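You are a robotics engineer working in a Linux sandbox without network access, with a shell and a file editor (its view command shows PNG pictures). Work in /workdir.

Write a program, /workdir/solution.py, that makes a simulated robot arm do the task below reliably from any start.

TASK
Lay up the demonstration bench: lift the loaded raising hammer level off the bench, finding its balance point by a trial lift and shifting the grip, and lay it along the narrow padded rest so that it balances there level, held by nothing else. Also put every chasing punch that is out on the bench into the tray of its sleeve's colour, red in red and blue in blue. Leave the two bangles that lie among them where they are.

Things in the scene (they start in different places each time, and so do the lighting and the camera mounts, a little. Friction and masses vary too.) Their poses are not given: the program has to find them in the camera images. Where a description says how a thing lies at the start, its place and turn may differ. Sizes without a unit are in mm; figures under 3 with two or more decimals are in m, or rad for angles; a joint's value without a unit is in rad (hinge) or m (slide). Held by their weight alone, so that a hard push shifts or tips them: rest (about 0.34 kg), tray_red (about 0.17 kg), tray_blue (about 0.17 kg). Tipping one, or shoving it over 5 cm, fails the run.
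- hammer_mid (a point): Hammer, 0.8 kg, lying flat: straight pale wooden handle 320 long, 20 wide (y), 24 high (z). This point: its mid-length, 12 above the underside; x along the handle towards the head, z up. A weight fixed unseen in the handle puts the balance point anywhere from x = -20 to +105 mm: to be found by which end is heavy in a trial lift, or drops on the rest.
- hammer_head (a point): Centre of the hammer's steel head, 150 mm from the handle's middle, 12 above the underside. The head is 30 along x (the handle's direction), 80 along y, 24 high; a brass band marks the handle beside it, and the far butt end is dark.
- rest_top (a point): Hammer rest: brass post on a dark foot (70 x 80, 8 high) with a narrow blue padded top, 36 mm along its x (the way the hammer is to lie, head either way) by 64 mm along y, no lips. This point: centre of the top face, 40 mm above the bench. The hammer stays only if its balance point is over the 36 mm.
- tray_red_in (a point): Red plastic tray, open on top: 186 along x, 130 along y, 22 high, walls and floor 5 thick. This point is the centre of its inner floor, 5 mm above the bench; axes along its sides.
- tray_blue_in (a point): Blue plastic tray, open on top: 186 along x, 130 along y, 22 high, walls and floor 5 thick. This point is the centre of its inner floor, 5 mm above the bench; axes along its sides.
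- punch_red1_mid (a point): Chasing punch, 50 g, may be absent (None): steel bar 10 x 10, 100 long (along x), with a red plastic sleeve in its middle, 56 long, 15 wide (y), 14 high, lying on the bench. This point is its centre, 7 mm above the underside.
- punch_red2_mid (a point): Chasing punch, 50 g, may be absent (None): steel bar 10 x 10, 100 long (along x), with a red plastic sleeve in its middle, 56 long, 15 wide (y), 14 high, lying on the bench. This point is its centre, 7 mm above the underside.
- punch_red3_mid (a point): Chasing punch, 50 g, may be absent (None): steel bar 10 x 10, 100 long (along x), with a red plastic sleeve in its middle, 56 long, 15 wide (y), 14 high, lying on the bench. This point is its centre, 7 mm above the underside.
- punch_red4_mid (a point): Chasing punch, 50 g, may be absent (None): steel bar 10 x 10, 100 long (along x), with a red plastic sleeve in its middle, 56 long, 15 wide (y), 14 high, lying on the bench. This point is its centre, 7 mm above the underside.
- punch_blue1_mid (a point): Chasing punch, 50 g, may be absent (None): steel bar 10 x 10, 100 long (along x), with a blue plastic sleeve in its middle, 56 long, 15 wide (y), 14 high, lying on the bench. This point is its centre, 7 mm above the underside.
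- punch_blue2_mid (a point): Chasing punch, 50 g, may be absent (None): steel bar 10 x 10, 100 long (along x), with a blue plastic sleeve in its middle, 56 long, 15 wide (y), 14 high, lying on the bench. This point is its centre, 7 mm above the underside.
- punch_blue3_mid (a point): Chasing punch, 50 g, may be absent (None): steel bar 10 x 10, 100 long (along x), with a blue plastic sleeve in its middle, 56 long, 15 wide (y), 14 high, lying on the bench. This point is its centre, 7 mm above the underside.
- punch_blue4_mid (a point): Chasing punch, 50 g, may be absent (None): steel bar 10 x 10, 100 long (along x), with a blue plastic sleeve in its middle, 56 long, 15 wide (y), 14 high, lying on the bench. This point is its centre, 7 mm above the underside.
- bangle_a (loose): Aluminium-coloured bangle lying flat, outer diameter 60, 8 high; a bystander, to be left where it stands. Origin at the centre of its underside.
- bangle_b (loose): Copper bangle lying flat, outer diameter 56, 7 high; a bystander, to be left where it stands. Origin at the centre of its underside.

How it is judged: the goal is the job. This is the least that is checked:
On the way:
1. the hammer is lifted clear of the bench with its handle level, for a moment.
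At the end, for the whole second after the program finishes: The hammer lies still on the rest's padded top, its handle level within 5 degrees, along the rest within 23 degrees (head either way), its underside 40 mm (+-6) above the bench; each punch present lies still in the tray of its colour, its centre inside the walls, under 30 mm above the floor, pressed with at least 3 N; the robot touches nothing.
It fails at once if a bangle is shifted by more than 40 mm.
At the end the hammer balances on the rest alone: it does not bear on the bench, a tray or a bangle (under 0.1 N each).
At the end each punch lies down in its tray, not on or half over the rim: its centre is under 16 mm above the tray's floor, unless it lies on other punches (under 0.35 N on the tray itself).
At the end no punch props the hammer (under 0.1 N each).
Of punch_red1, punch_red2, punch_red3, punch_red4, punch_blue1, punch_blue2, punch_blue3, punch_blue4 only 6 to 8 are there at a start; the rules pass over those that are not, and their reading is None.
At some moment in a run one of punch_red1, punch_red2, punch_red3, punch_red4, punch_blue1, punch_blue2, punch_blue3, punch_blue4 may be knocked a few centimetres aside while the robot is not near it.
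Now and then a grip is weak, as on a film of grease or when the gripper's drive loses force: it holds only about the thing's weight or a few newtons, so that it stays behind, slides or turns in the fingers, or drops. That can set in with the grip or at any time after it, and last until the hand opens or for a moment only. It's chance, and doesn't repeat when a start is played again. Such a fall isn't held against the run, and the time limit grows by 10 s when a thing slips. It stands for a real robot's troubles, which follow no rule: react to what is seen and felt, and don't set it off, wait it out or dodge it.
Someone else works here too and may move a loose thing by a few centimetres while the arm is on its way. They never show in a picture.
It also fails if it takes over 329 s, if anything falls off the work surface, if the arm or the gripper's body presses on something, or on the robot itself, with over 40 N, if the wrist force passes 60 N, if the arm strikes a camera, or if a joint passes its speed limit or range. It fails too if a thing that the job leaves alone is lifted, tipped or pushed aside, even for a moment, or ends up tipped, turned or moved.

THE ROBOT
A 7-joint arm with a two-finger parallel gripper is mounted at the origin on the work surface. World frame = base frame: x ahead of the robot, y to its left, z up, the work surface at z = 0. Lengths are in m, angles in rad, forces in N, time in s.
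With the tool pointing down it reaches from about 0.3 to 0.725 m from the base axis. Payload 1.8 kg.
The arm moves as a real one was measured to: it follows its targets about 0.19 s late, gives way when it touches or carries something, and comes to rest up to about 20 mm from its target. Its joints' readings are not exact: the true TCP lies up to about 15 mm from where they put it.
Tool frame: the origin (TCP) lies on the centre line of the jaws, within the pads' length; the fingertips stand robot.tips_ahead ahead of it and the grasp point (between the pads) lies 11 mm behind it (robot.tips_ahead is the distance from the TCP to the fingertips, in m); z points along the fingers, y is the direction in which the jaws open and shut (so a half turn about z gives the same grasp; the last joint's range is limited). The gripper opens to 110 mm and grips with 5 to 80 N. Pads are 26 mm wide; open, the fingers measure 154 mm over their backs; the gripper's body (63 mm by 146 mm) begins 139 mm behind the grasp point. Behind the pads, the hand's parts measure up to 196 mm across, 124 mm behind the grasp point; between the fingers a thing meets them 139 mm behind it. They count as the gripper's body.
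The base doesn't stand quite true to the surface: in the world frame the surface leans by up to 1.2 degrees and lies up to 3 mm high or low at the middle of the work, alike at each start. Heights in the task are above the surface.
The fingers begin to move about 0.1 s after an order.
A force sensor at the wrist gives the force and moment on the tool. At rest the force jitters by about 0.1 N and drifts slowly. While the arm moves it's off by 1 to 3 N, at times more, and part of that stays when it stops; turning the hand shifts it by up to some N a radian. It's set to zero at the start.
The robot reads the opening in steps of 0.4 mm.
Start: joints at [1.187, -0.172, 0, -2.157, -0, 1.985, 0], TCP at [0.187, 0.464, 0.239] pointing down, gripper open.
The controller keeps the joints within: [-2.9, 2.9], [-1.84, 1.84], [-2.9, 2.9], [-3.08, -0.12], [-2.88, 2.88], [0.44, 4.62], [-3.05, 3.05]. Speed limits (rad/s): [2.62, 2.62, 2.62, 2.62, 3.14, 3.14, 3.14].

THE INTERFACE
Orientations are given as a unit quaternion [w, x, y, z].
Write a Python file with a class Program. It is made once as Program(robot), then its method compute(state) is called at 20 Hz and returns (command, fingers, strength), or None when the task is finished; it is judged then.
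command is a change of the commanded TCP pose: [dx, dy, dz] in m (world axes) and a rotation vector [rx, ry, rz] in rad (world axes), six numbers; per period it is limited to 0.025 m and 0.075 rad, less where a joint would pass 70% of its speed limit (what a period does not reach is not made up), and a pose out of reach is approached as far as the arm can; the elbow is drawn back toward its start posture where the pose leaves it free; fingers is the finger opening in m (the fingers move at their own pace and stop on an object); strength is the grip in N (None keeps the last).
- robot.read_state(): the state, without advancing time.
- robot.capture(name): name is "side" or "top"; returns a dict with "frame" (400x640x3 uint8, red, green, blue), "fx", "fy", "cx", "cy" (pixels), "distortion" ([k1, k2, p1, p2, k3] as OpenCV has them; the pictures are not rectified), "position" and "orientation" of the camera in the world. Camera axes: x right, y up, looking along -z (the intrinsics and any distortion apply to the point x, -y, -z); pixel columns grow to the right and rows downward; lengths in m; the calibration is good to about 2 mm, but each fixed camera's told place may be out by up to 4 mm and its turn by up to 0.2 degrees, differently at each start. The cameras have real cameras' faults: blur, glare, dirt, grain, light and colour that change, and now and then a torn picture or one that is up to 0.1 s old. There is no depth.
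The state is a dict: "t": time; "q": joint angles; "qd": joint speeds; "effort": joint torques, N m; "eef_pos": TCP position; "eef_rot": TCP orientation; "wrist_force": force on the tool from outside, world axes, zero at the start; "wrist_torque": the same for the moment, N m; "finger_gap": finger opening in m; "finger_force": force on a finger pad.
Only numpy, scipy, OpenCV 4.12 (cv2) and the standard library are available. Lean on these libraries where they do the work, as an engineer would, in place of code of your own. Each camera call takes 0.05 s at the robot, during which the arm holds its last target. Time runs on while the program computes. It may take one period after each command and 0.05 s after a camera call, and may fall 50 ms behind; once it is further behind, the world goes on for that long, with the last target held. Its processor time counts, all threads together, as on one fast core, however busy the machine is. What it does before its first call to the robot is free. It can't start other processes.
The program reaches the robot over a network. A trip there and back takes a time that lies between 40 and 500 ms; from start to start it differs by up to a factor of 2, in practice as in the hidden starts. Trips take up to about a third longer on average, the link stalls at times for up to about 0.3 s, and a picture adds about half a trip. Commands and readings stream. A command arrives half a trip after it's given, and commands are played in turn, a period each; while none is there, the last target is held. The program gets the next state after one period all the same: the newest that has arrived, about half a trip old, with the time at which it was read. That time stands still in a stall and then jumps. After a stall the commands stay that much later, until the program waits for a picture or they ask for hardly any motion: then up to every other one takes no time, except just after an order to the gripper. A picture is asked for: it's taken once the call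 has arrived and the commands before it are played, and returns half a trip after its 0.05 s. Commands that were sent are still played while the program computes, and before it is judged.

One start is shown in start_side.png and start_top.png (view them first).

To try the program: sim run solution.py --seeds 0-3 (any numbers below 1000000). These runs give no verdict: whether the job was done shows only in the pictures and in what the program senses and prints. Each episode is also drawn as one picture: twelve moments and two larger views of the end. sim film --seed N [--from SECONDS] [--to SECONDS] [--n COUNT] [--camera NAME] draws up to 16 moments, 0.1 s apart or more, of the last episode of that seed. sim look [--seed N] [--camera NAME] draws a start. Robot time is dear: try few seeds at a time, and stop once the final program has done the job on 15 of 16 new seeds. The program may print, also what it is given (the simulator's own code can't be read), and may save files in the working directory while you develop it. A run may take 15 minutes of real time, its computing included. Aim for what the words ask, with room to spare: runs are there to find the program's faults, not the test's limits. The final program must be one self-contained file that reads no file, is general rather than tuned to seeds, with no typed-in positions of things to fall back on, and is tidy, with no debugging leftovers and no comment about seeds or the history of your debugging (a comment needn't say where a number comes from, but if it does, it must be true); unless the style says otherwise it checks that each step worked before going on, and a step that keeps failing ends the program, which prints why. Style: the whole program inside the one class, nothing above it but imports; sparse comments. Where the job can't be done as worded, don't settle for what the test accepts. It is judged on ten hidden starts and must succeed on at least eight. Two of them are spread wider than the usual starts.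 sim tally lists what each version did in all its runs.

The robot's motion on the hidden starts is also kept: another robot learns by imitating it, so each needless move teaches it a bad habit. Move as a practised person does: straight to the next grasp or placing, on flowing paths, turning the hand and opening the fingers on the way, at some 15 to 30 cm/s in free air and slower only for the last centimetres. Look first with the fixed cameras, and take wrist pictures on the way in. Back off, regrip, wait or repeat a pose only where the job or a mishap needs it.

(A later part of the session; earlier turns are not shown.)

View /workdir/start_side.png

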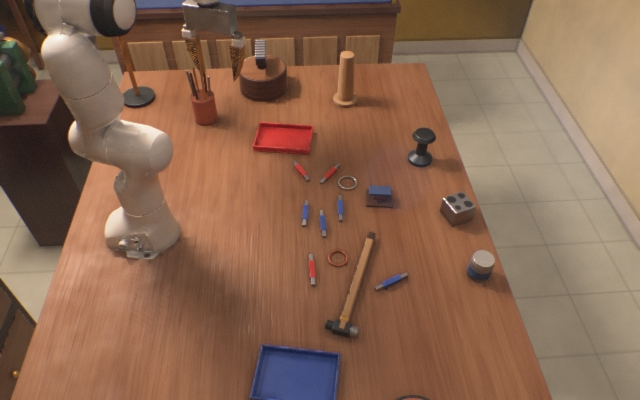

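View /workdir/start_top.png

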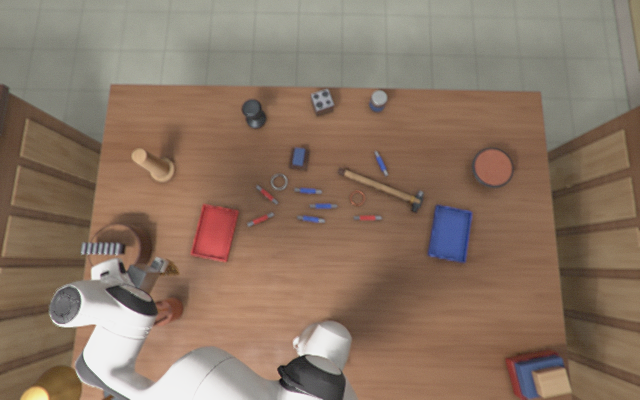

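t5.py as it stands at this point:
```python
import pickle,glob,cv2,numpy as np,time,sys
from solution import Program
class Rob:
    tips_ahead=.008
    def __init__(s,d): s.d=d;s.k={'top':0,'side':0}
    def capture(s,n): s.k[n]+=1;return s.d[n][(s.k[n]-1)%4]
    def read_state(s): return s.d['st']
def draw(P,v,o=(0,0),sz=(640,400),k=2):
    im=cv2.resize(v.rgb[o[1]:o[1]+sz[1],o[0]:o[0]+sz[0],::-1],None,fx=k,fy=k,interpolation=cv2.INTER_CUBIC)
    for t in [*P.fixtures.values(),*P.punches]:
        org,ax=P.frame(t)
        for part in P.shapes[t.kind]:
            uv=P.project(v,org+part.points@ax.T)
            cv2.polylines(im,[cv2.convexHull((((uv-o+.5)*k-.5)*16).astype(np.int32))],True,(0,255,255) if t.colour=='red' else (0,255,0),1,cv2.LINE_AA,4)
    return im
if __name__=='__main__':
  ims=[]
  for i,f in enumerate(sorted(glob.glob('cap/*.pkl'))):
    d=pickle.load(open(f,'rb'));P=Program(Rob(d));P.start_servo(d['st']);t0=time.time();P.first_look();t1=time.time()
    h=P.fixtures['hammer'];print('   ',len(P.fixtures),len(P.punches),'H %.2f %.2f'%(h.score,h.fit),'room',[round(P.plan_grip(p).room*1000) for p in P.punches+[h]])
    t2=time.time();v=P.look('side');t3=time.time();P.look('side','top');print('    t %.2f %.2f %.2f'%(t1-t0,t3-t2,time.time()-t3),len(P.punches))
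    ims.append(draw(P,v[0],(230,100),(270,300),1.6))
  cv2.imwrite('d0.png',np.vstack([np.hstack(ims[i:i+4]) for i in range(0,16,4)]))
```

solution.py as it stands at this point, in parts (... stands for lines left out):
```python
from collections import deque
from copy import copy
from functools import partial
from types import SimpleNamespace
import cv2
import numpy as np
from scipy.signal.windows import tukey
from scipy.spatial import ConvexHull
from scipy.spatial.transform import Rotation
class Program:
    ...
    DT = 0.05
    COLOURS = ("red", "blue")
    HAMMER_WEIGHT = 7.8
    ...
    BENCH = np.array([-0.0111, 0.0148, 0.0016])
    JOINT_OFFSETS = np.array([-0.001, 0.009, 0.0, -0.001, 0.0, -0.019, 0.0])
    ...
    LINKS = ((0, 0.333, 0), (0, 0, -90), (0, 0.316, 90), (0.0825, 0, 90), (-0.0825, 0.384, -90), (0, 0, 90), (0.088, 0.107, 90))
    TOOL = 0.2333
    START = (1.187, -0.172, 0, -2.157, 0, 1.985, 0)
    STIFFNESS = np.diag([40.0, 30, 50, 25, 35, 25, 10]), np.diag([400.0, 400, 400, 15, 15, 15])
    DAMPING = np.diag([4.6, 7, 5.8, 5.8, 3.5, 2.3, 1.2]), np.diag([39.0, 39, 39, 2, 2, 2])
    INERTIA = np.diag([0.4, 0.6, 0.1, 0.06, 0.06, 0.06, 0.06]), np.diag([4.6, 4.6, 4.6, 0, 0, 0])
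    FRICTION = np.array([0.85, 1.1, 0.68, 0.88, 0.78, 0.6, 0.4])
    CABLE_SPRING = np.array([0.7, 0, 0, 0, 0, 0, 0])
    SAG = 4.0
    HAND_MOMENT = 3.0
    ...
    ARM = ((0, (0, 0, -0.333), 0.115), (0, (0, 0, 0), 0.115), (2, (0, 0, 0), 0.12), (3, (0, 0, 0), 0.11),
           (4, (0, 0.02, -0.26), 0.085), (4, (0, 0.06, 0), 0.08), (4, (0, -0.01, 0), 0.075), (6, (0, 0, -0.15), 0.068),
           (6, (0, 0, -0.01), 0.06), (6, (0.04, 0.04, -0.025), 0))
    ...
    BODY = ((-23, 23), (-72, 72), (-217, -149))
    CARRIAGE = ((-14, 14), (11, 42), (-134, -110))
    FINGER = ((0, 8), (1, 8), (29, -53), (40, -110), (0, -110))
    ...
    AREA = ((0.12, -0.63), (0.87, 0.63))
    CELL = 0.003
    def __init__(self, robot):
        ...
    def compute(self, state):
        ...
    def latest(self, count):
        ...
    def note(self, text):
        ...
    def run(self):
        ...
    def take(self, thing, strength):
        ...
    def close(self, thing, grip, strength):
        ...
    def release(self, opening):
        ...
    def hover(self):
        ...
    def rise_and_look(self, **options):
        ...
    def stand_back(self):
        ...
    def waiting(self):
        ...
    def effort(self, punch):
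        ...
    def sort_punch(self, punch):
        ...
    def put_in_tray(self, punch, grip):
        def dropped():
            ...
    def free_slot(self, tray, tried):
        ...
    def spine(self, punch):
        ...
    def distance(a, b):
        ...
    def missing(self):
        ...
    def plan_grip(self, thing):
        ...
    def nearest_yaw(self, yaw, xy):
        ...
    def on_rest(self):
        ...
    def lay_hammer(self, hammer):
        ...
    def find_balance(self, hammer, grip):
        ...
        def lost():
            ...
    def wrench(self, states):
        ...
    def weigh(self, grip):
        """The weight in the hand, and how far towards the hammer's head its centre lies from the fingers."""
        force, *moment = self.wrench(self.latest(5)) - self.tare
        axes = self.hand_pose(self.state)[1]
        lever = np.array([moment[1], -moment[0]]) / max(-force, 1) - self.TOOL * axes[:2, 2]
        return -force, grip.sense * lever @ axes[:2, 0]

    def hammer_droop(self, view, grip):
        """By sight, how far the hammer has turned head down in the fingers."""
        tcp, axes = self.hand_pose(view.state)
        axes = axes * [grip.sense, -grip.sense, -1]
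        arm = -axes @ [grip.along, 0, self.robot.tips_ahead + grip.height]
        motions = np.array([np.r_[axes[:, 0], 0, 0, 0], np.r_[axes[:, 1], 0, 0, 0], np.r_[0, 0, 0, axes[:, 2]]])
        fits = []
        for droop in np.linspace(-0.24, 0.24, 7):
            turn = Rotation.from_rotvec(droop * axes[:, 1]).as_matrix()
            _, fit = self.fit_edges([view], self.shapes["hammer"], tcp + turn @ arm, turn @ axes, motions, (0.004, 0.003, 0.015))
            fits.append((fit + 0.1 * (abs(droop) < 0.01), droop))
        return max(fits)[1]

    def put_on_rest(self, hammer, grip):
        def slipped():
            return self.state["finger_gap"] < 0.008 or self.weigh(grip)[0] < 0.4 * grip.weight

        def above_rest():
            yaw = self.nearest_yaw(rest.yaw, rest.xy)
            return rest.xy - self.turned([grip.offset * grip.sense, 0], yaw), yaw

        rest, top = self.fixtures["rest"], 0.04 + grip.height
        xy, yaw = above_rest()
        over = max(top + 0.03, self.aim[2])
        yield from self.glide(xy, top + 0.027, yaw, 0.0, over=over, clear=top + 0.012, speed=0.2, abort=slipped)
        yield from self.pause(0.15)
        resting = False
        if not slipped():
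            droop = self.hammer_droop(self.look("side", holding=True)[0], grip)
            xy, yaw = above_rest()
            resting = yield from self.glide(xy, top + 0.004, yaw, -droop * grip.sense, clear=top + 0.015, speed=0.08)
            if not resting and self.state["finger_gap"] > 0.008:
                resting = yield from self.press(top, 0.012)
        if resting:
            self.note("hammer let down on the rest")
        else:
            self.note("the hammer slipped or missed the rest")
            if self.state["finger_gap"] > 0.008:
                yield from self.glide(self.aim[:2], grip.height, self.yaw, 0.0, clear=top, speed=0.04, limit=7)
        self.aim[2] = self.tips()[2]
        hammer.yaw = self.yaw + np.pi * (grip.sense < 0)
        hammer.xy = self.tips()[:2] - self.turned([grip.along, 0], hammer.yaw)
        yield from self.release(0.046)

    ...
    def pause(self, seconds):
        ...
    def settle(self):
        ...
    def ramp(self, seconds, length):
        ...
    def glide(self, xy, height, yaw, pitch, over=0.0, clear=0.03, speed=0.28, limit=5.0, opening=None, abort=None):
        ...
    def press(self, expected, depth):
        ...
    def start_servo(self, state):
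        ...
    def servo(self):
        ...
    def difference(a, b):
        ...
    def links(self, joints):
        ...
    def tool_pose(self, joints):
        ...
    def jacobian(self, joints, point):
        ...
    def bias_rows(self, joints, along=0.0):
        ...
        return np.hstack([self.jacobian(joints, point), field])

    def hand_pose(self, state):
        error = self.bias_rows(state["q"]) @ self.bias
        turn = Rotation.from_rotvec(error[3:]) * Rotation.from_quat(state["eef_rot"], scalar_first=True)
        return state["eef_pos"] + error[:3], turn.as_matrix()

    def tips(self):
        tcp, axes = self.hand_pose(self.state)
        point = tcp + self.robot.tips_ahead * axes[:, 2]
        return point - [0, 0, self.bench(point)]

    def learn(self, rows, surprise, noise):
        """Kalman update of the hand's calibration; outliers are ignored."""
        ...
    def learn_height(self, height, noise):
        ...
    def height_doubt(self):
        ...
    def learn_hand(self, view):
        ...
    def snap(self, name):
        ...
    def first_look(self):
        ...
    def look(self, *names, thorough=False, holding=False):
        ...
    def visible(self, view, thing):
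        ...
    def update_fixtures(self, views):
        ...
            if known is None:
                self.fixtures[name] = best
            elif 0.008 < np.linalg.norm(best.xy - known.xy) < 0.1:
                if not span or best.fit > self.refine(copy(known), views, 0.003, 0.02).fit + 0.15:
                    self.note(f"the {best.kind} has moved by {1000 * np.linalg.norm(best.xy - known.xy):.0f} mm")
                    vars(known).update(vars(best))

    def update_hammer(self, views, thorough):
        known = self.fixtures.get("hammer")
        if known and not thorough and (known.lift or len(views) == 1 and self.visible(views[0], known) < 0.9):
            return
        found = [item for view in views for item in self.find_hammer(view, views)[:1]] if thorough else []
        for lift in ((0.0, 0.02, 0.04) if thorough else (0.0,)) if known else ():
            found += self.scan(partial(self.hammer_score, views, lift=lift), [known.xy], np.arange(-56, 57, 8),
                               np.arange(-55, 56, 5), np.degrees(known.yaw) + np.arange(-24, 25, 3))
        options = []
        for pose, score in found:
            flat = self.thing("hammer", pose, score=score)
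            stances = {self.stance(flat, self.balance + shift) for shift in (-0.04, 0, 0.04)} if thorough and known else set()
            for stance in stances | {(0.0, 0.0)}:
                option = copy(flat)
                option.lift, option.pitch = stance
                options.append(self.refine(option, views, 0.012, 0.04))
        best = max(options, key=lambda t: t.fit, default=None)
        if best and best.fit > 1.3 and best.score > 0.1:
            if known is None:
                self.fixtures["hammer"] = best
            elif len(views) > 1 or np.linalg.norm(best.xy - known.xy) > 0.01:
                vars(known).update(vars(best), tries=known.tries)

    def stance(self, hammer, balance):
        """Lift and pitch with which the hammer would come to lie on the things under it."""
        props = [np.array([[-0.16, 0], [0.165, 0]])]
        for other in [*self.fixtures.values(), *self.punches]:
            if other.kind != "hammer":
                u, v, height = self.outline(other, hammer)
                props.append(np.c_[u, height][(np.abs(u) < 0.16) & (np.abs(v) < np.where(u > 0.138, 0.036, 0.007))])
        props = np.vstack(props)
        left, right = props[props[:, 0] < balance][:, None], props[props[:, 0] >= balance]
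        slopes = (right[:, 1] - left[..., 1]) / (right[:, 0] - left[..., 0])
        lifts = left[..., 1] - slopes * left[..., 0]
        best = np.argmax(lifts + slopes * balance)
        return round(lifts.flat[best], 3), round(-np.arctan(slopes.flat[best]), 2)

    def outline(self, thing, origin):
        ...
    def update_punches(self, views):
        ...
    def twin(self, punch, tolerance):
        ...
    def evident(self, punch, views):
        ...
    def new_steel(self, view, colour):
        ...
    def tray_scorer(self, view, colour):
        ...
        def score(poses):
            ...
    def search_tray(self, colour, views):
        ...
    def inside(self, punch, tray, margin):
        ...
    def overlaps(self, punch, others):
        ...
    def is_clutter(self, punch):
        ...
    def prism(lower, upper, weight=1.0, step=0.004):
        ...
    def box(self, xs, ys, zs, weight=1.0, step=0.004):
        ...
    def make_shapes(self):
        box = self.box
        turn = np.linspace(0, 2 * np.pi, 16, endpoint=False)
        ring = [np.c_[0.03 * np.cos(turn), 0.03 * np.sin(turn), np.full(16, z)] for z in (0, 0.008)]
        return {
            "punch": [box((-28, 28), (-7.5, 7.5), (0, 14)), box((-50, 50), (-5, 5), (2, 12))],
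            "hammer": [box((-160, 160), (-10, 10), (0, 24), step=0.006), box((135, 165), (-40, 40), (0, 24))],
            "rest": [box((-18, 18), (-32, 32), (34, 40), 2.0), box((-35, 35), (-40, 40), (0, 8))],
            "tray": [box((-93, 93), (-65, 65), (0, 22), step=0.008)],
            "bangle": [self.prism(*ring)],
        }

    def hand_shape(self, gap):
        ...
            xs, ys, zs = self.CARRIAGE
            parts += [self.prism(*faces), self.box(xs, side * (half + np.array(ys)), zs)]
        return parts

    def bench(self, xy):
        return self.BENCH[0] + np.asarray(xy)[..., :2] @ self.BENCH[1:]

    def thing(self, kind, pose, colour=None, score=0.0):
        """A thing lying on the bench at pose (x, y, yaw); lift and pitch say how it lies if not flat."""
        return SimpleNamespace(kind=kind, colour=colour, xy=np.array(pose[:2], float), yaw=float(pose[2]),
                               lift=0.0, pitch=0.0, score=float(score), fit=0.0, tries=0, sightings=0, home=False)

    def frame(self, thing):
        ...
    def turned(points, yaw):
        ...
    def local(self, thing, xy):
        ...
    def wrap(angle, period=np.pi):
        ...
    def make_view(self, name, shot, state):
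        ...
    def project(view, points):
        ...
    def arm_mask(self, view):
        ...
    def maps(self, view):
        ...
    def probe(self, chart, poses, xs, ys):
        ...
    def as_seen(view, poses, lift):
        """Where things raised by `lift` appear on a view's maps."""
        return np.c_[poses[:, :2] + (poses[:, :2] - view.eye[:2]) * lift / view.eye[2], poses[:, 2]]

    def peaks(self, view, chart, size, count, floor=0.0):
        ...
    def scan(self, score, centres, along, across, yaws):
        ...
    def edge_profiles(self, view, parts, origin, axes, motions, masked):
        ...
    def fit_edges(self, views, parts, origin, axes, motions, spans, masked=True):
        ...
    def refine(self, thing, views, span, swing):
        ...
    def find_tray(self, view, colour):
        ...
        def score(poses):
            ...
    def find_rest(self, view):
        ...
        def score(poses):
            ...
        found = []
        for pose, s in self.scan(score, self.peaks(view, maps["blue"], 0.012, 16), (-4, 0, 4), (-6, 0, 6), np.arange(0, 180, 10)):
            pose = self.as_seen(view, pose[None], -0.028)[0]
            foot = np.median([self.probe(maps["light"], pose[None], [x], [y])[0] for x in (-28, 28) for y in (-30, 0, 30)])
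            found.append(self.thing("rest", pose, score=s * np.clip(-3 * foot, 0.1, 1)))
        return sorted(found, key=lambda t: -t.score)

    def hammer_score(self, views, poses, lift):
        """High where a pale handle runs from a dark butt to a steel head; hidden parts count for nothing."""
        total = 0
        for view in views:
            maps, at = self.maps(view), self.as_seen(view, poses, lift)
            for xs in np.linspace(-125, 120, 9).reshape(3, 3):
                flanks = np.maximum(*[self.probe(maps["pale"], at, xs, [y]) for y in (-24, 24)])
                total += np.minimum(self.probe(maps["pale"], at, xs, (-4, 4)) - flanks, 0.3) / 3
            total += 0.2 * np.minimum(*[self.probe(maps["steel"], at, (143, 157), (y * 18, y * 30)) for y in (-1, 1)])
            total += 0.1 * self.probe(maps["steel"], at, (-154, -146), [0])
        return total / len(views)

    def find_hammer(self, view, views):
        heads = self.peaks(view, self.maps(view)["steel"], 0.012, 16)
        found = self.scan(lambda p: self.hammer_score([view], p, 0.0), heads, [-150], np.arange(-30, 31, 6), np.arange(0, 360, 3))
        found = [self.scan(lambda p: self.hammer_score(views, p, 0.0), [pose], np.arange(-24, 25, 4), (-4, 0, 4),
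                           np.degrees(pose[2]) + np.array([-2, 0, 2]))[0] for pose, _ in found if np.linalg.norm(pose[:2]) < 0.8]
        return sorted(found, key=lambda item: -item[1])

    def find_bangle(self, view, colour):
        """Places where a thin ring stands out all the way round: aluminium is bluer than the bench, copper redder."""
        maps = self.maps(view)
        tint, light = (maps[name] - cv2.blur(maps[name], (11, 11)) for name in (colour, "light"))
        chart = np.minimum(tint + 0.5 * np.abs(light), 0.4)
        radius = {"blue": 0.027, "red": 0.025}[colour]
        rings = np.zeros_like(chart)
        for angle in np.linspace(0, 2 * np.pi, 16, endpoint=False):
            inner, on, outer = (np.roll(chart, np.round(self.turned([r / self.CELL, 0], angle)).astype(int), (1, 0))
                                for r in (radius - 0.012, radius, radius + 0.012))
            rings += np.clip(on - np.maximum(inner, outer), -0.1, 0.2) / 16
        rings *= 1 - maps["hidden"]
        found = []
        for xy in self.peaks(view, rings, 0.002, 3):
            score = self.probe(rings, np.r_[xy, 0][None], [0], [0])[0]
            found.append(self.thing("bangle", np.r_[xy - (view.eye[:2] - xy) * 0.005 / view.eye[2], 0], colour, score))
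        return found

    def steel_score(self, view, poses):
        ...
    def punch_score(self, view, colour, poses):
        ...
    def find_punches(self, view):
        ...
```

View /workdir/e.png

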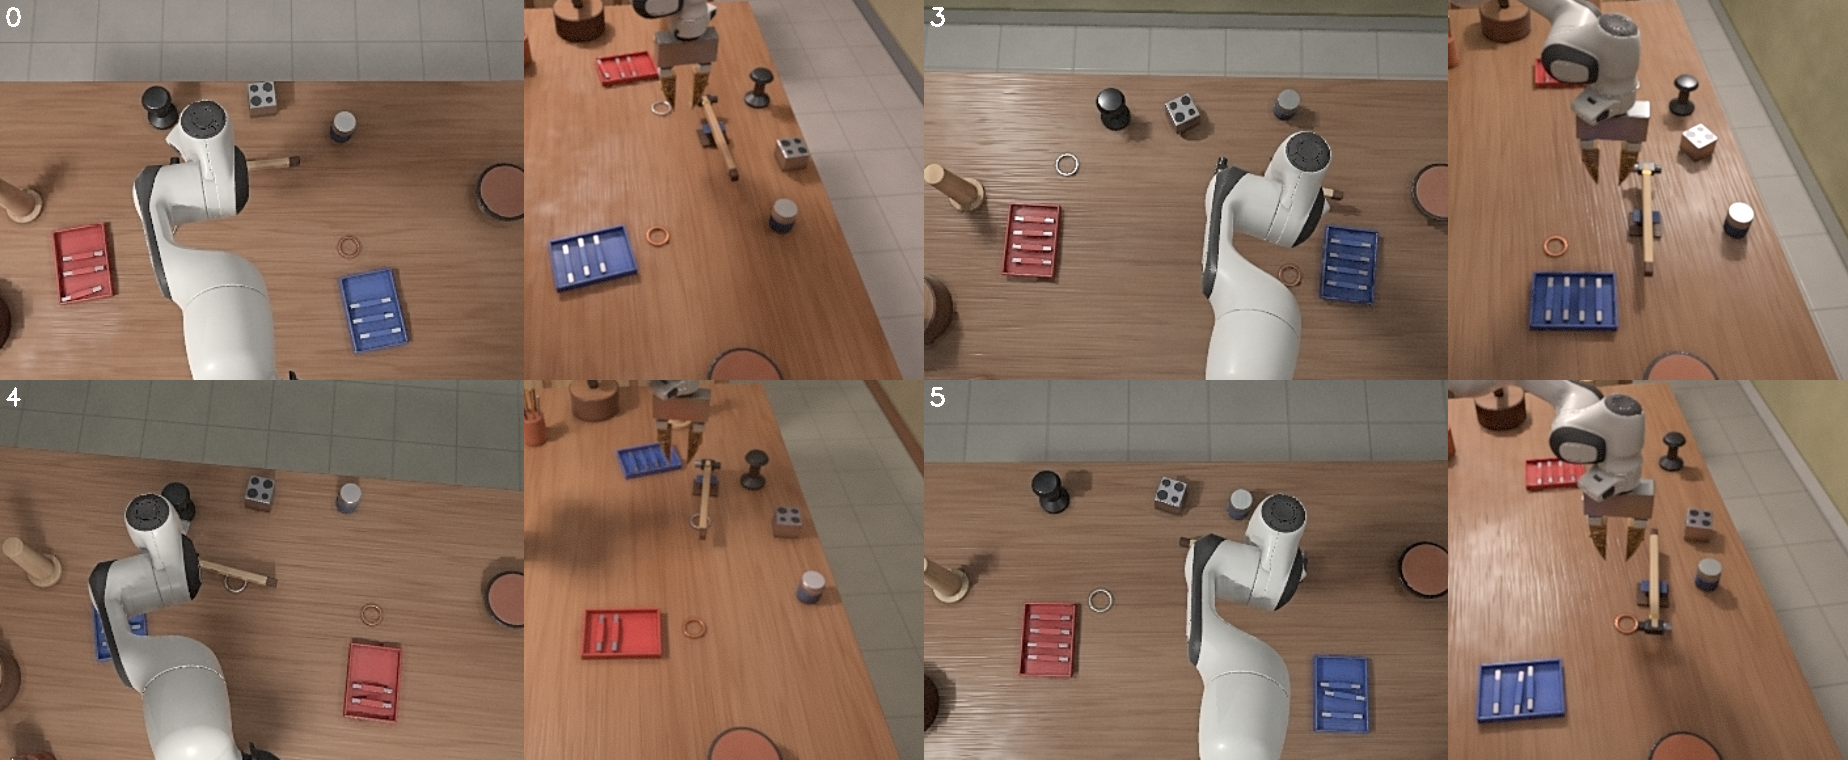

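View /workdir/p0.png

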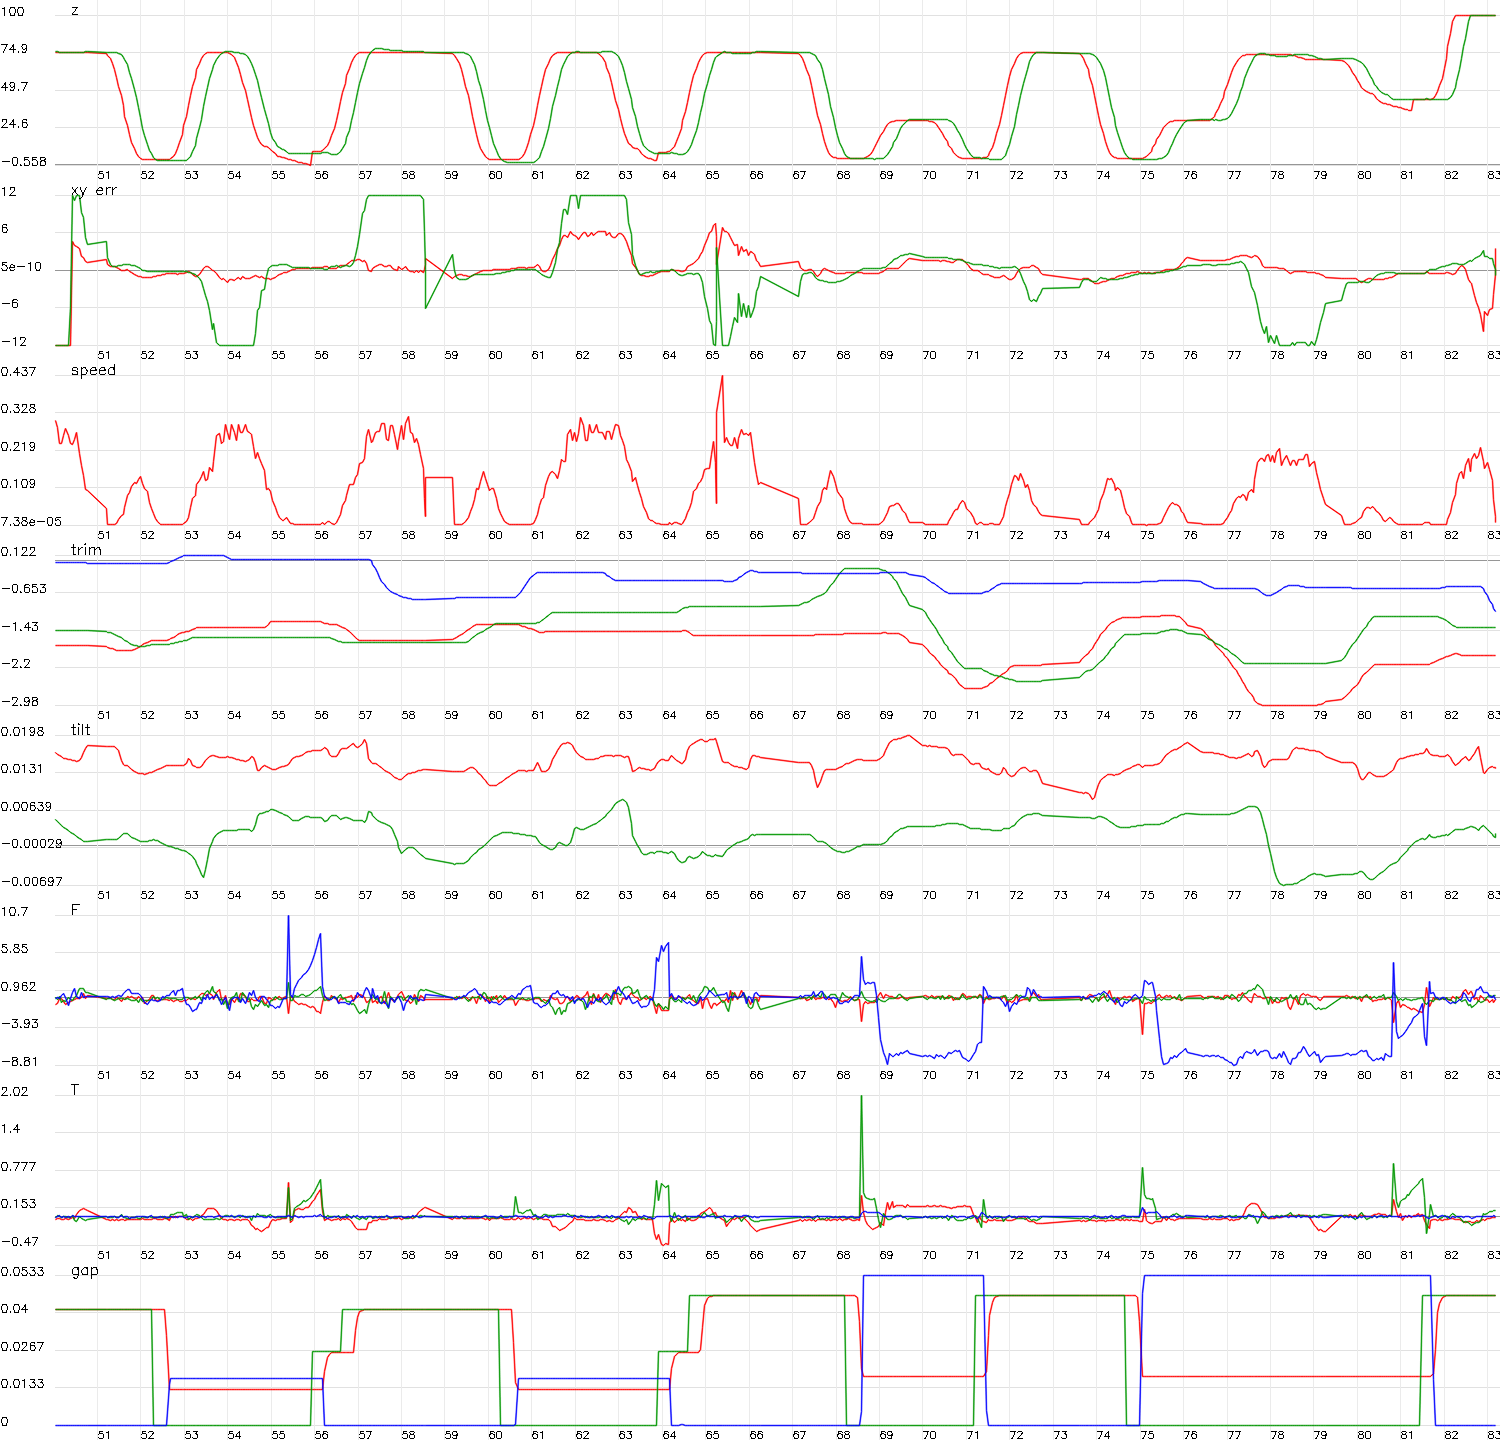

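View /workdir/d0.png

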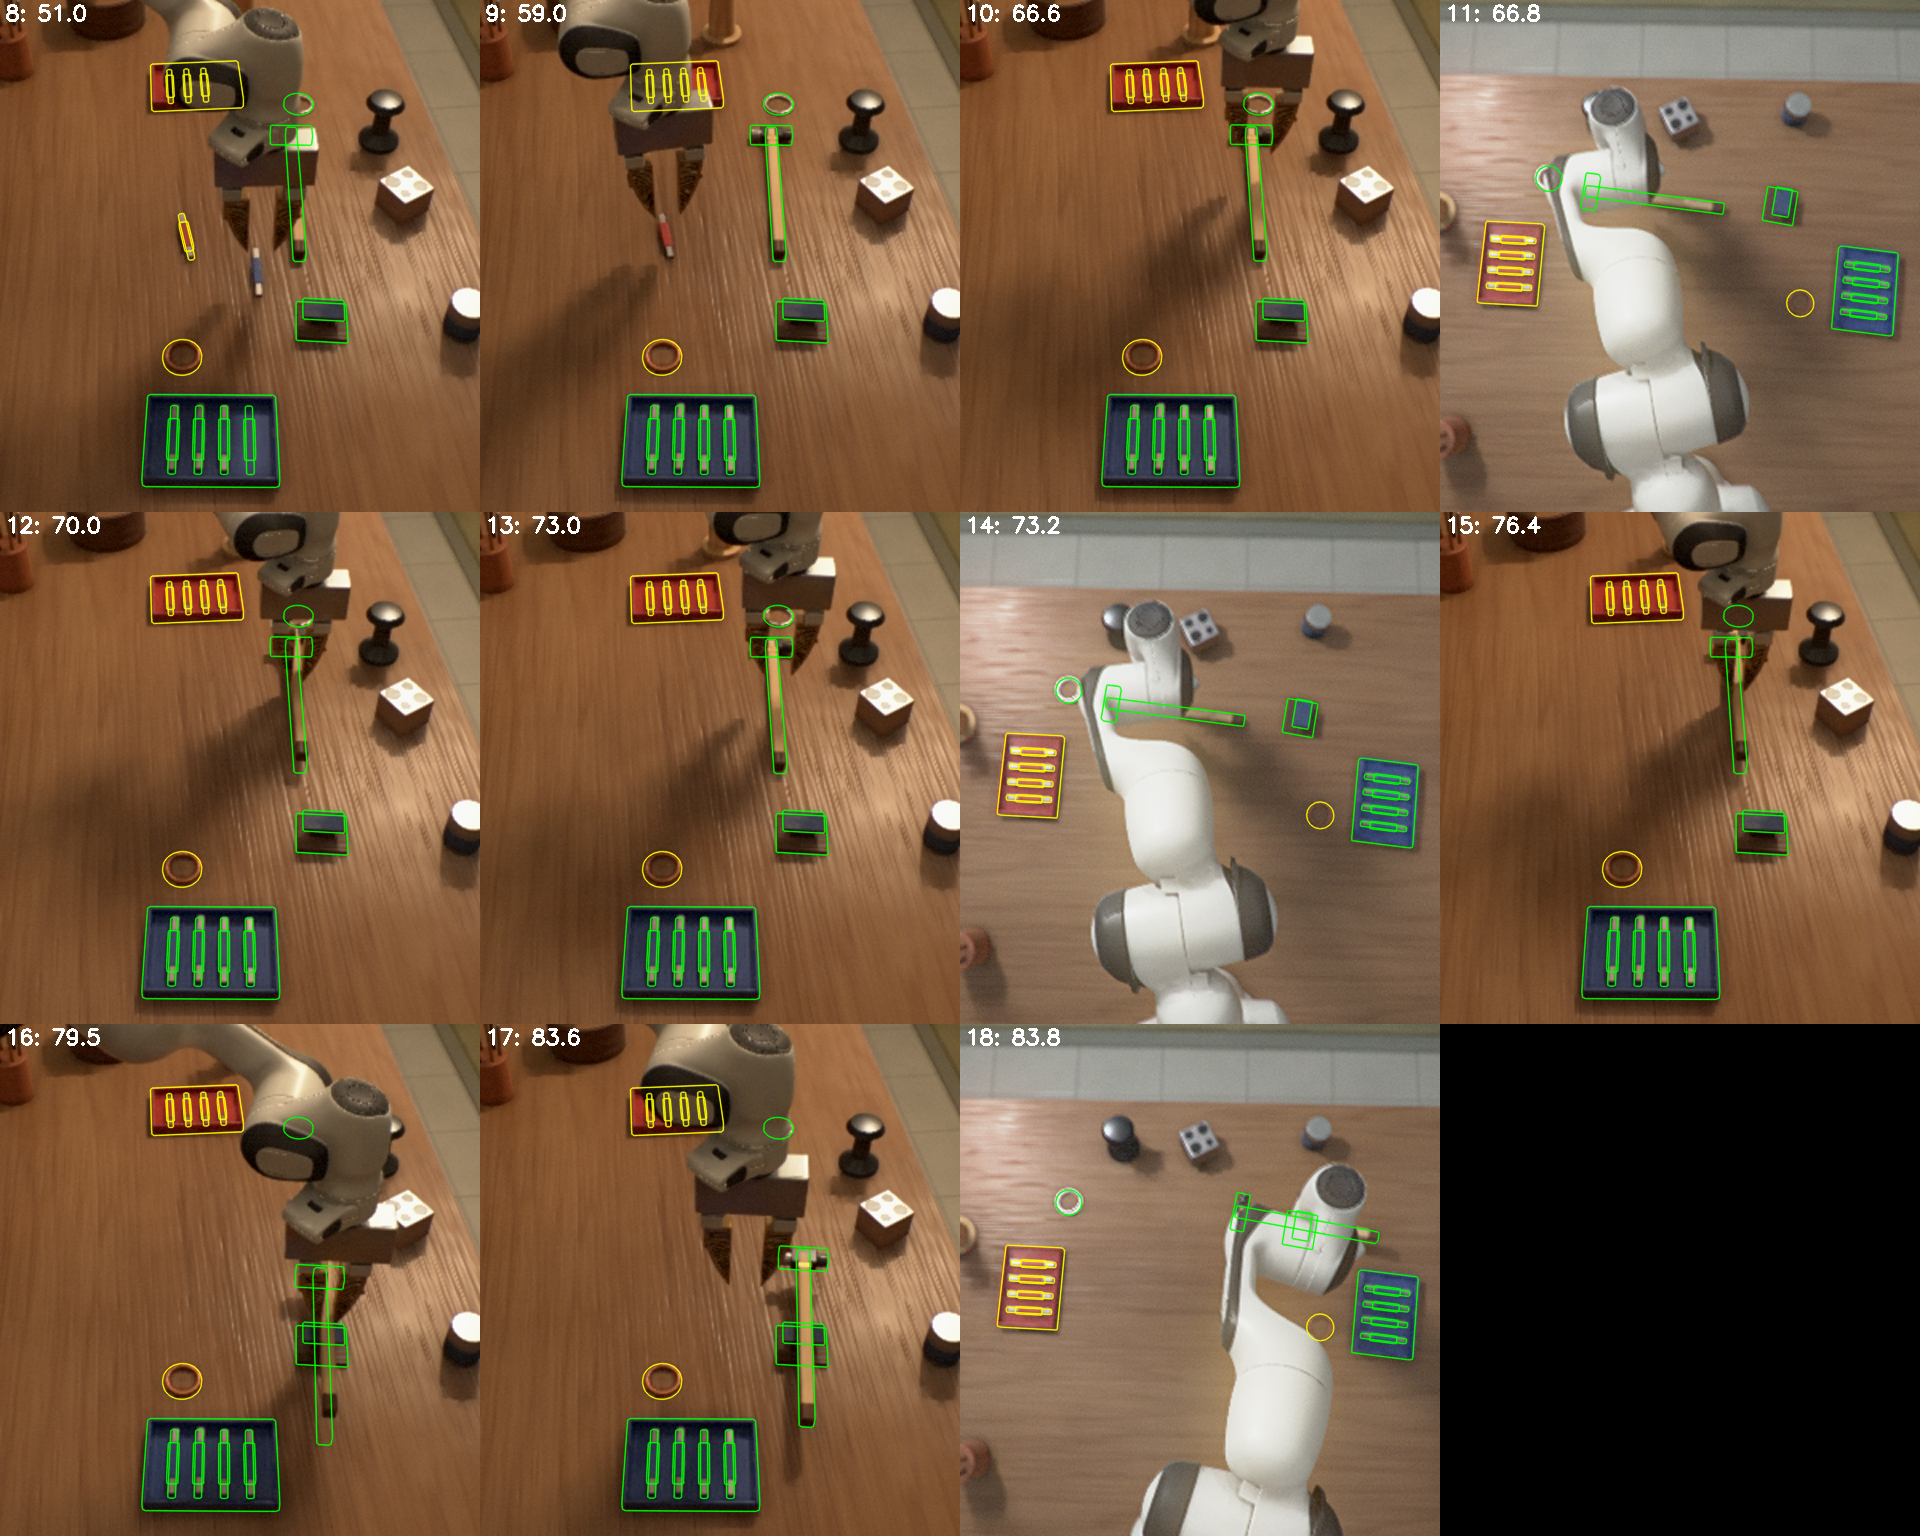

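```bash
cd /workdir; cat > t7.py <<'E'
import pickle,sys,numpy as np,cv2,glob
from t5 import *
from scipy.spatial.transform import Rotation
np.set_printoptions(precision=2,suppress=True,linewidth=170)
tiles=[]
for f in sys.argv[1:]:
  L,V,K,fin=pickle.load(open(f,'rb'));P=Program(Rob(None));P.camera_shift=V[2][4][2]
  for name,shot,st,bias,mem in V[2:]:
    P.fixtures,P.punches=mem[:2];P.bias=bias;P.state=st
    if name=='side' and st['finger_force']>60 and P.tips()[2]<.04:
        v=P.make_view(name,shot,st);h=P.fixtures['hammer'];tcp,axes=P.hand_pose(st);sense=np.sign(axes[:2,0]@P.turned([1,0],h.yaw))
        along=P.local(h,tcp[:2])[0];axes=axes*[sense,-sense,-1];arm=-axes@[along,0,.012]
        motions=np.array([np.r_[axes[:,0],0,0,0],np.r_[axes[:,1],0,0,0],np.r_[0,0,0,axes[:,2]]]);o=[]
        for d in np.linspace(-.24,.24,7):
            T=Rotation.from_rotvec(d*axes[:,1]).as_matrix();o.append(P.fit_edges([v],P.shapes['hammer'],tcp+T@arm,T@axes,motions,(.004,.003,.015))[1])
        print(f[-8:],round(st['t']),np.array(o))
  v=P.make_view(*V[0][:3]);h=V[2][4][0]['hammer'];o,ax=P.frame(h)
  u,w=np.meshgrid(np.arange(-190,190,.5),np.arange(-55,55,.5));pts=o+np.c_[u.ravel(),w.ravel(),u.ravel()*0+24]/1000@ax.T
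  im=cv2.remap(v.rgb[...,::-1],P.project(v,pts).reshape(*u.shape,2).astype(np.float32),None,cv2.INTER_CUBIC)
  for x in(-160,-140,-120,120,135,165): cv2.line(im,((x+190)*2,0),((x+190)*2,25),(0,255,0))
  tiles.append(im)
cv2.imwrite('o.png',np.vstack([np.hstack(tiles[i:i+2]) for i in(0,2,4)]))
E
python3 t7.py log/r2192*.pkl log/r218717632.pkl log/r218477468.pkl
```

View /workdir/o.png

```text
7100.pkl 62 [2.21 2.29 2.3  2.39 2.31 2.28 2.33]
9000.pkl 62 [1.56 1.58 1.65 1.67 1.53 1.44 1.37]
9000.pkl 67 [1.24 1.68 1.68 1.75 1.65 1.52 1.42]
0055.pkl 56 [1.9  1.92 1.94 1.94 1.91 1.87 1.69]
0055.pkl 66 [2.01 1.97 1.97 1.98 1.97 1.92 1.8 ]
1229.pkl 70 [1.81 1.89 1.99 2.22 2.24 2.34 2.31]
1229.pkl 76 [1.68 1.77 1.87 2.05 2.1  2.11 2.15]
7632.pkl 66 [1.58 1.57 1.7  1.72 1.76 1.63 1.56]
7632.pkl 71 [1.45 1.47 1.59 1.63 1.65 1.65 1.63]
7468.pkl 80 [1.58 1.84 1.98 1.99 2.05 2.04 1.76]
7468.pkl 85 [1.29 1.44 1.8  2.   2.04 2.03 1.73]
7468.pkl 89 [1.37 1.31 1.8  1.95 2.03 2.02 1.85]
```

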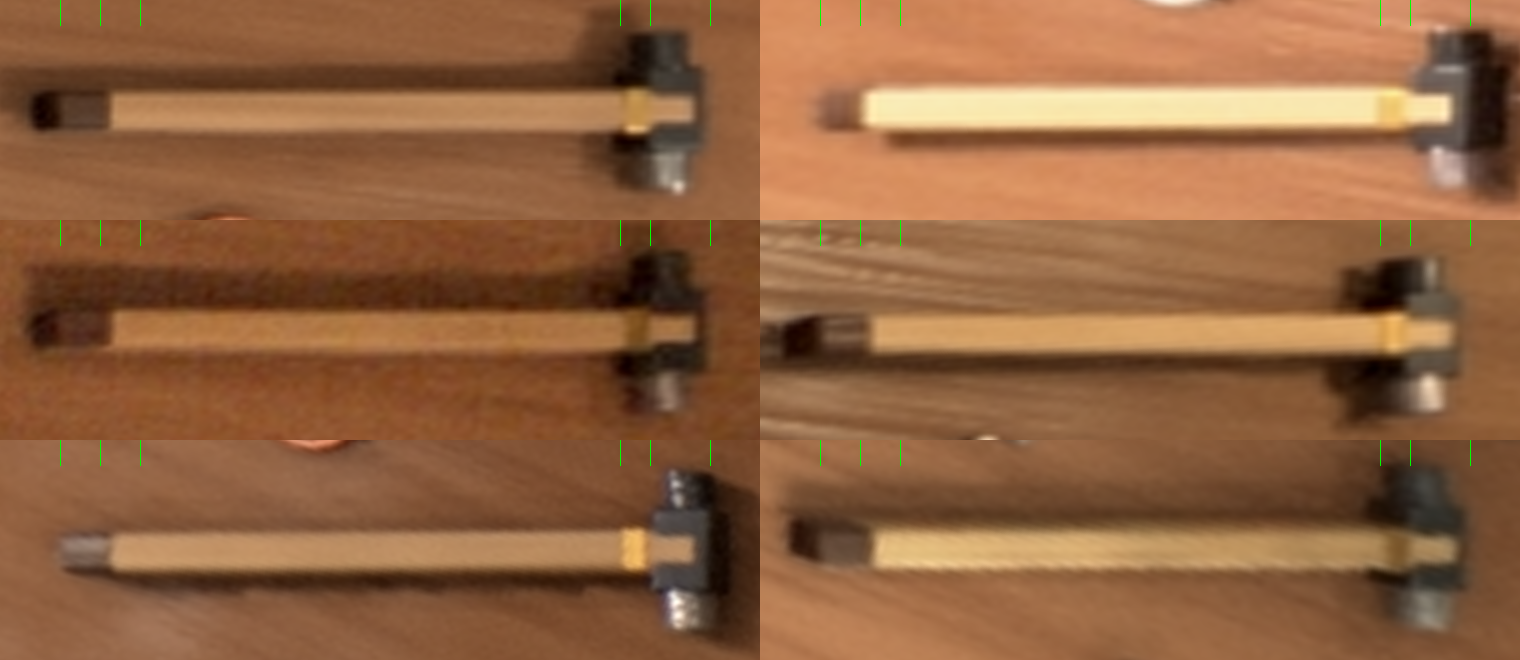

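```bash
cd /workdir; python3 - <<'E'
exec(open('ed.py').read())
rep('''"hammer": [box((-160, 160), (-10, 10), (0, 24), step=0.006), box((135, 165), (-40, 40), (0, 24))],''',
'''"hammer": [box((-135, 160), (-10, 10), (0, 24), step=0.007), box((-160, -135), (-10, 10), (0, 24), 2.0, 0.002),
                       box((135, 165), (-40, 40), (0, 24), 1.5)],''')
save()
E
python3 t7.py log/r2192*.pkl log/r218717632.pkl log/r218477468.pkl
cat > t8.py <<'E'
import pickle,sys,numpy as np
from t5 import *
for f in sys.argv[1:]:
  L,V,K,fin=pickle.load(open(f,'rb'));P=Program(Rob(None));P.fixtures,P.punches,P.camera_shift=V[-1][4];P.bias=fin[2]
  views=[P.make_view(*x[:3]) for x in V[-2:]];P.balance=P.local(P.fixtures['hammer'],P.fixtures['rest'].xy)[0]
  o=[];r=P.refine
  def rf(t,*a): t=r(t,*a);o.append((round(t.fit,2),float(t.lift),float(t.pitch)));return t
  P.refine=rf;P.update_hammer(views,True);print(sorted(set(o),reverse=True)[:5],(P.local(P.fixtures['rest'],P.fixtures['hammer'].xy+P.turned([P.balance,0],P.fixtures['hammer'].yaw))*1000).round(1))
E
python3 t8.py log/r2192*.pkl log/r218717632.pkl log/r218477468.pkl
```

```text
7100.pkl 62 [2.02 1.93 1.93 2.38 2.15 2.06 2.21]
9000.pkl 62 [1.52 1.54 1.61 1.64 1.5  1.42 1.37]
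9000.pkl 67 [1.13 1.62 1.62 1.7  1.59 1.47 1.39]
0055.pkl 56 [1.51 1.5  1.56 1.77 1.66 1.53 1.6 ]
0055.pkl 66 [1.71 1.68 1.51 1.81 1.67 1.76 1.65]
1229.pkl 70 [1.43 1.61 1.56 2.01 1.83 2.12 2.2 ]
1229.pkl 76 [1.34 1.5  1.49 1.83 1.88 1.82 1.87]
7632.pkl 66 [1.47 1.49 1.63 1.66 1.71 1.56 1.48]
7632.pkl 71 [1.42 1.43 1.53 1.56 1.58 1.58 1.58]
7468.pkl 80 [1.33 1.55 1.63 1.84 1.99 1.96 1.67]
7468.pkl 85 [1.3  1.21 1.55 1.98 1.89 1.85 1.71]
7468.pkl 89 [1.41 1.23 1.75 1.95 1.9  1.88 1.73]
[(1.98, 0.04, -0.0), (1.7, 0.04, -0.0), (1.69, 0.0, 0.0), (1.64, 0.0, 0.0), (1.58, 0.0, 0.0)] [0.1 2.5]
[(1.88, 0.04, -0.0), (1.82, 0.04, -0.0), (1.65, 0.0, 0.0), (1.61, 0.04, -0.25), (1.61, 0.0, 0.0)] [1.9 0.9]
[(1.8, 0.04, -0.0), (1.77, 0.04, -0.0), (1.63, 0.06, 0.35), (1.61, 0.04, -0.0), (1.58, 0.029, -0.18)] [-0.7  0.5]
[(1.97, 0.04, -0.0), (1.95, 0.04, 0.24), (1.88, 0.04, -0.0), (1.84, 0.04, -0.0), (1.83, 0.0, 0.0)] [5.8 0.7]
[(1.84, 0.04, -0.0), (1.69, 0.04, -0.0), (1.68, 0.026, -0.16), (1.66, 0.027, -0.17), (1.66, 0.0, 0.0)] [ 0.2 -1.5]
[(1.94, 0.04, -0.0), (1.8, 0.031, -0.19), (1.79, 0.04, -0.0), (1.77, 0.04, -0.0), (1.75, 0.0, 0.0)] [-10.8   4.2]
```

```bash
cd /workdir; python3 - <<'E'
exec(open('ed.py').read())
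between("    def hammer_score(","    def find_bangle",'''    def hammer_score(self, views, poses, lift=0.0, pitch=0.0):
        """High where a pale handle runs from a dark butt into a steel head; hidden parts count for nothing."""
        heading = np.c_[np.cos(poses[:, 2]), np.sin(poses[:, 2]), np.zeros(len(poses))]

        def patch(view, name, x, xs, ys):
            at = self.as_seen(view, poses + x / 1000 * np.cos(pitch) * heading, lift + 0.013 - x / 1000 * np.sin(pitch))
            return self.probe(self.maps(view)[name], at, xs, ys)

        total = 0
        for view in views:
            for x in (-90, 0, 90):
                middle, left, right = (patch(view, "pale", x, (-30, 0, 30), ys) for ys in ((-4, 4), [-25], [25]))
                total += np.minimum(middle - np.maximum(left, right), 0.3) / 3
            for inner, outer in ((-127, -143), (152, 168)):
                step = patch(view, "pale", inner, (-3, 3), (-3, 3)) - patch(view, "pale", outer, (-3, 3), (-3, 3))
                total += 0.2 * np.clip(step, 0, 0.7)
            total += 0.15 * np.minimum(*[patch(view, "steel", 150, (-7, 7), (18 * y, 30 * y)) for y in (-1, 1)])
        return total / len(views)

    def find_hammer(self, view):
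        """Likely poses of a hammer lying flat, from blobs of steel that may be its head."""
        heads = self.peaks(view, self.maps(view)["steel"], 0.012, 16)
        found = self.scan(partial(self.hammer_score, [view]), heads, [-150], np.arange(-28, 29, 8), np.arange(0, 360, 3))
        return [pose for pose, _ in found if np.linalg.norm(pose[:2]) < 0.8][:2]

''')
between("    def update_hammer","    def stance(",'''    def update_hammer(self, views, thorough):
        """Tracks the hammer on the bench; if thorough, searches everywhere and for every way it could lie."""
        known = self.fixtures.get("hammer")
        if known and not thorough and (known.lift or len(views) == 1 and self.visible(views[0], known) < 0.9):
            return
        starts = [pose for view in views for pose in self.find_hammer(view)] if thorough else []
        for lift in ((0.0, 0.04) if thorough else (0.0,)) if known else ():
            starts.append(self.scan(partial(self.hammer_score, views, lift=lift), [known.xy], np.arange(-60, 61, 10),
                                    np.arange(-56, 57, 7), np.degrees(known.yaw) + np.arange(-24, 25, 4))[0][0])
        options = []
        for start in starts:
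            stances = {(0.0, 0.0)}
            if thorough and known:
                stances |= {self.stance(self.thing("hammer", start), self.balance + shift) for shift in (-0.05, 0, 0.05)}
            for lift, pitch in stances:
                reach = 40 if thorough else 12
                pose, score = self.scan(partial(self.hammer_score, views, lift=lift, pitch=pitch), [start], np.arange(-reach, reach + 1, 4),
                                        np.arange(-12, 13, 3), np.degrees(start[2]) + np.arange(-3, 4, 1.5))[0]
                options.append(self.thing("hammer", pose, score=score, lift=lift, pitch=pitch))
        best = max(options, key=lambda t: t.score - 0.02 * bool(t.pitch), default=None)
        if best and best.score > 0.12 and self.refine(best, views, 0.004, 0.02).fit > 1.25:
            if known is None:
                self.fixtures["hammer"] = best
            elif len(views) > 1 or np.linalg.norm(best.xy - known.xy) > 0.008:
                vars(known).update(vars(best), tries=known.tries)

''')
rep("def thing(self, kind, pose, colour=None, score=0.0):","def thing(self, kind, pose, colour=None, score=0.0, lift=0.0, pitch=0.0):")
rep("lift=0.0, pitch=0.0, score=float","lift=lift, pitch=pitch, score=float")
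between("    def hammer_droop","    def put_on_rest",'''    def hammer_droop(self, view, grip):
        """By sight, how far the hammer has turned head down in the fingers; zero unless that is clear."""
        tips, yaw = self.tips(view.state), self.yaw + np.pi * (grip.sense < 0)
        scores = {}
        for droop in (0.0, -0.12, 0.12, -0.2, 0.2, -0.3, 0.3):
            lift = tips[2] - grip.height + grip.along * np.sin(droop)
            scores[droop] = self.scan(partial(self.hammer_score, [view], lift=lift, pitch=droop), [tips[:2] - self.turned([grip.along, 0], yaw)],
                                      np.arange(-6, 7, 3), (-3, 0, 3), np.degrees(yaw) + np.array([-1, 0, 1]))[0][1]
        return max(scores, key=lambda droop: scores[droop] + 0.04 * (droop == 0))

''')
rep('''    def tips(self):
        tcp, axes = self.hand_pose(self.state)''','''    def tips(self, state=None):
        tcp, axes = self.hand_pose(state or self.state)''')
rep("lift / view.eye[2], poses","lift / (view.eye[2] - lift), poses")
save()
E
cat > t7.py <<'E'
import pickle,sys,numpy as np,cv2,glob,time
from t5 import *
from types import SimpleNamespace as NS
np.set_printoptions(precision=2,suppress=True,linewidth=170)
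for f in sys.argv[1:]:
  L,V,K,fin=pickle.load(open(f,'rb'));P=Program(Rob(None));P.camera_shift=V[2][4][2];sc=P.scan;h=None
  for i,(name,shot,st,bias,mem) in enumerate(V):
    if i<2: continue
    P.fixtures,P.punches=mem[:2];P.bias=bias;P.state=st
    if name=='top' and V[i-1][0]=='side' and st['finger_gap']>.04 and P.tips()[2]<.1:
        P.update_hammer([P.make_view(*x[:3]) for x in V[i-1:i+1]],False);h=P.fixtures['hammer']
    if name=='side' and st['finger_force']>60 and P.tips()[2]<.04:
        v=P.make_view(name,shot,st);tcp,axes=P.hand_pose(st);sense=np.sign(axes[:2,0]@P.turned([1,0],h.yaw));P.yaw=np.arctan2(axes[1,0],axes[0,0])
        o=[]
        def s2(*a): r=sc(*a);o.append(r[0][1]);return r
        P.scan=s2;d=P.hammer_droop(v,NS(sense=sense,height=.004,along=P.local(h,tcp[:2])[0]));P.scan=sc
        print(f[-8:],round(st['t']),d,np.array(o))
  P.fixtures,P.punches,P.camera_shift=V[-1][4];P.bias=fin[2]
  views=[P.make_view(*x[:3]) for x in V[-2:]];P.balance=P.local(P.fixtures['hammer'],P.fixtures['rest'].xy)[0]
  o=[];th=P.thing
  def t2(*a,**k): t=th(*a,**k);o.append((round(t.score,2),float(t.lift),float(t.pitch)));return t
  P.thing=t2;t0=time.time();P.update_hammer(views,True);print('   end %.2fs'%(time.time()-t0),sorted(set(o),reverse=True)[:5],(P.local(P.fixtures['rest'],P.fixtures['hammer'].xy+P.turned([P.balance,0],P.fixtures['hammer'].yaw))*1000).round(1))
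E
python3 t7.py log/r2192*.pkl log/r218717632.pkl log/r218477468.pkl;  python3 t5.py | grep -v -e bench | cut -c1-24 | tr '\n' ' '
```

```text
7100.pkl 62 0.0 [0.27 0.28 0.21 0.29 0.13 0.27 0.12]
   end 0.24s [(0.35, 0.04, -0.0), (0.33, 0.04, -0.0), (0.31, 0.0, 0.0), (0.28, 0.04, -0.0), (0.28, 0.0, 0.0)] [-0.3  2.5]
9000.pkl 62 0.0 [0.32 0.29 0.32 0.1  0.17 0.08 0.16]
9000.pkl 67 0.0 [0.35 0.22 0.35 0.1  0.2  0.11 0.18]
   end 0.21s [(0.35, 0.04, -0.0), (0.33, 0.0, 0.0), (0.32, 0.0, 0.0), (0.31, 0.04, -0.25), (0.29, 0.051, 0.3)] [2.2 0.2]
0055.pkl 56 0.0 [0.34 0.28 0.29 0.29 0.21 0.29 0.22]
0055.pkl 66 0.0 [0.41 0.36 0.29 0.35 0.28 0.21 0.26]
   end 0.24s [(0.45, 0.04, -0.0), (0.42, 0.04, -0.0), (0.37, 0.0, 0.0), (0.36, 0.0, 0.0), (0.35, 0.027, -0.17)] [-0.9  0.7]
1229.pkl 70 0.0 [ 0.09  0.08 -0.    0.07 -0.02 -0.07 -0.04]
1229.pkl 76 0.0 [ 0.06  0.03 -0.02  0.05 -0.04 -0.01 -0.05]
   end 0.24s [(0.29, 0.0, 0.0), (0.28, 0.022, -0.0), (0.27, 0.04, -0.0), (0.26, 0.04, -0.0), (0.26, 0.0, 0.0)] [-127.6  108.6]
7632.pkl 66 0.0 [0.33 0.33 0.32 0.27 0.32 0.1  0.26]
7632.pkl 71 0.0 [0.31 0.31 0.3  0.24 0.3  0.09 0.29]
   end 0.23s [(0.4, 0.04, -0.0), (0.39, 0.04, -0.0), (0.31, 0.03, -0.18), (0.31, 0.0, 0.0), (0.3, 0.0, 0.0)] [ 0.1 -1.3]
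7468.pkl 80 0.0 [0.33 0.32 0.34 0.23 0.21 0.1  0.2 ]
7468.pkl 85 0.0 [0.37 0.28 0.23 0.17 0.25 0.06 0.24]
7468.pkl 89 0.0 [0.34 0.32 0.22 0.2  0.24 0.02 0.22]
   end 0.24s [(0.44, 0.04, -0.0), (0.38, 0.028, -0.18), (0.37, 0.0, 0.0), (0.33, 0.033, -0.2), (0.31, 0.0, 0.0)] [-11.    4.1]
    6 6 H 0.60 2.03 room     t 0.50 0.12 0.23 6     6 8 H 0.62 1.94 room     t 0.52 0.13 0.26 8     6 7 H 0.67 2.11 room     t 0.51 0.13 0.25 7     6 7 H 0.64 1.80 room     t 0.50 0.14 0.24 7     6 8 H 0.58 1.78 room     t 0.50 0.12 0.23 8     6 6 H 0.61 1.83 room     t 0.49 0.13 0.24 6     6 8 H 0.64 1.70 room     t 0.51 0.13 0.25 8     6 7 H 0.65 1.93 room     t 0.50 0.13 0.25 7     6 6 H 0.58 1.95 room     t 0.50 0.13 0.23 6     6 6 H 0.58 1.64 room     t 0.47 0.12 0.23 6     6 8 H 0.63 1.86 room     t 0.50 0.13 0.25 8     6 8 H 0.61 2.07 room     t 0.50 0.12 0.23 8     6 8 H 0.62 1.85 room     t 0.51 0.13 0.25 8     6 6 H 0.58 1.72 room     t 0.49 0.12 0.23 6     6 8 H 0.55 1.81 room     t 0.51 0.13 0.25 8     6 8 H 0.56 1.83 room     t 0.50 0.13 0.24 8
```

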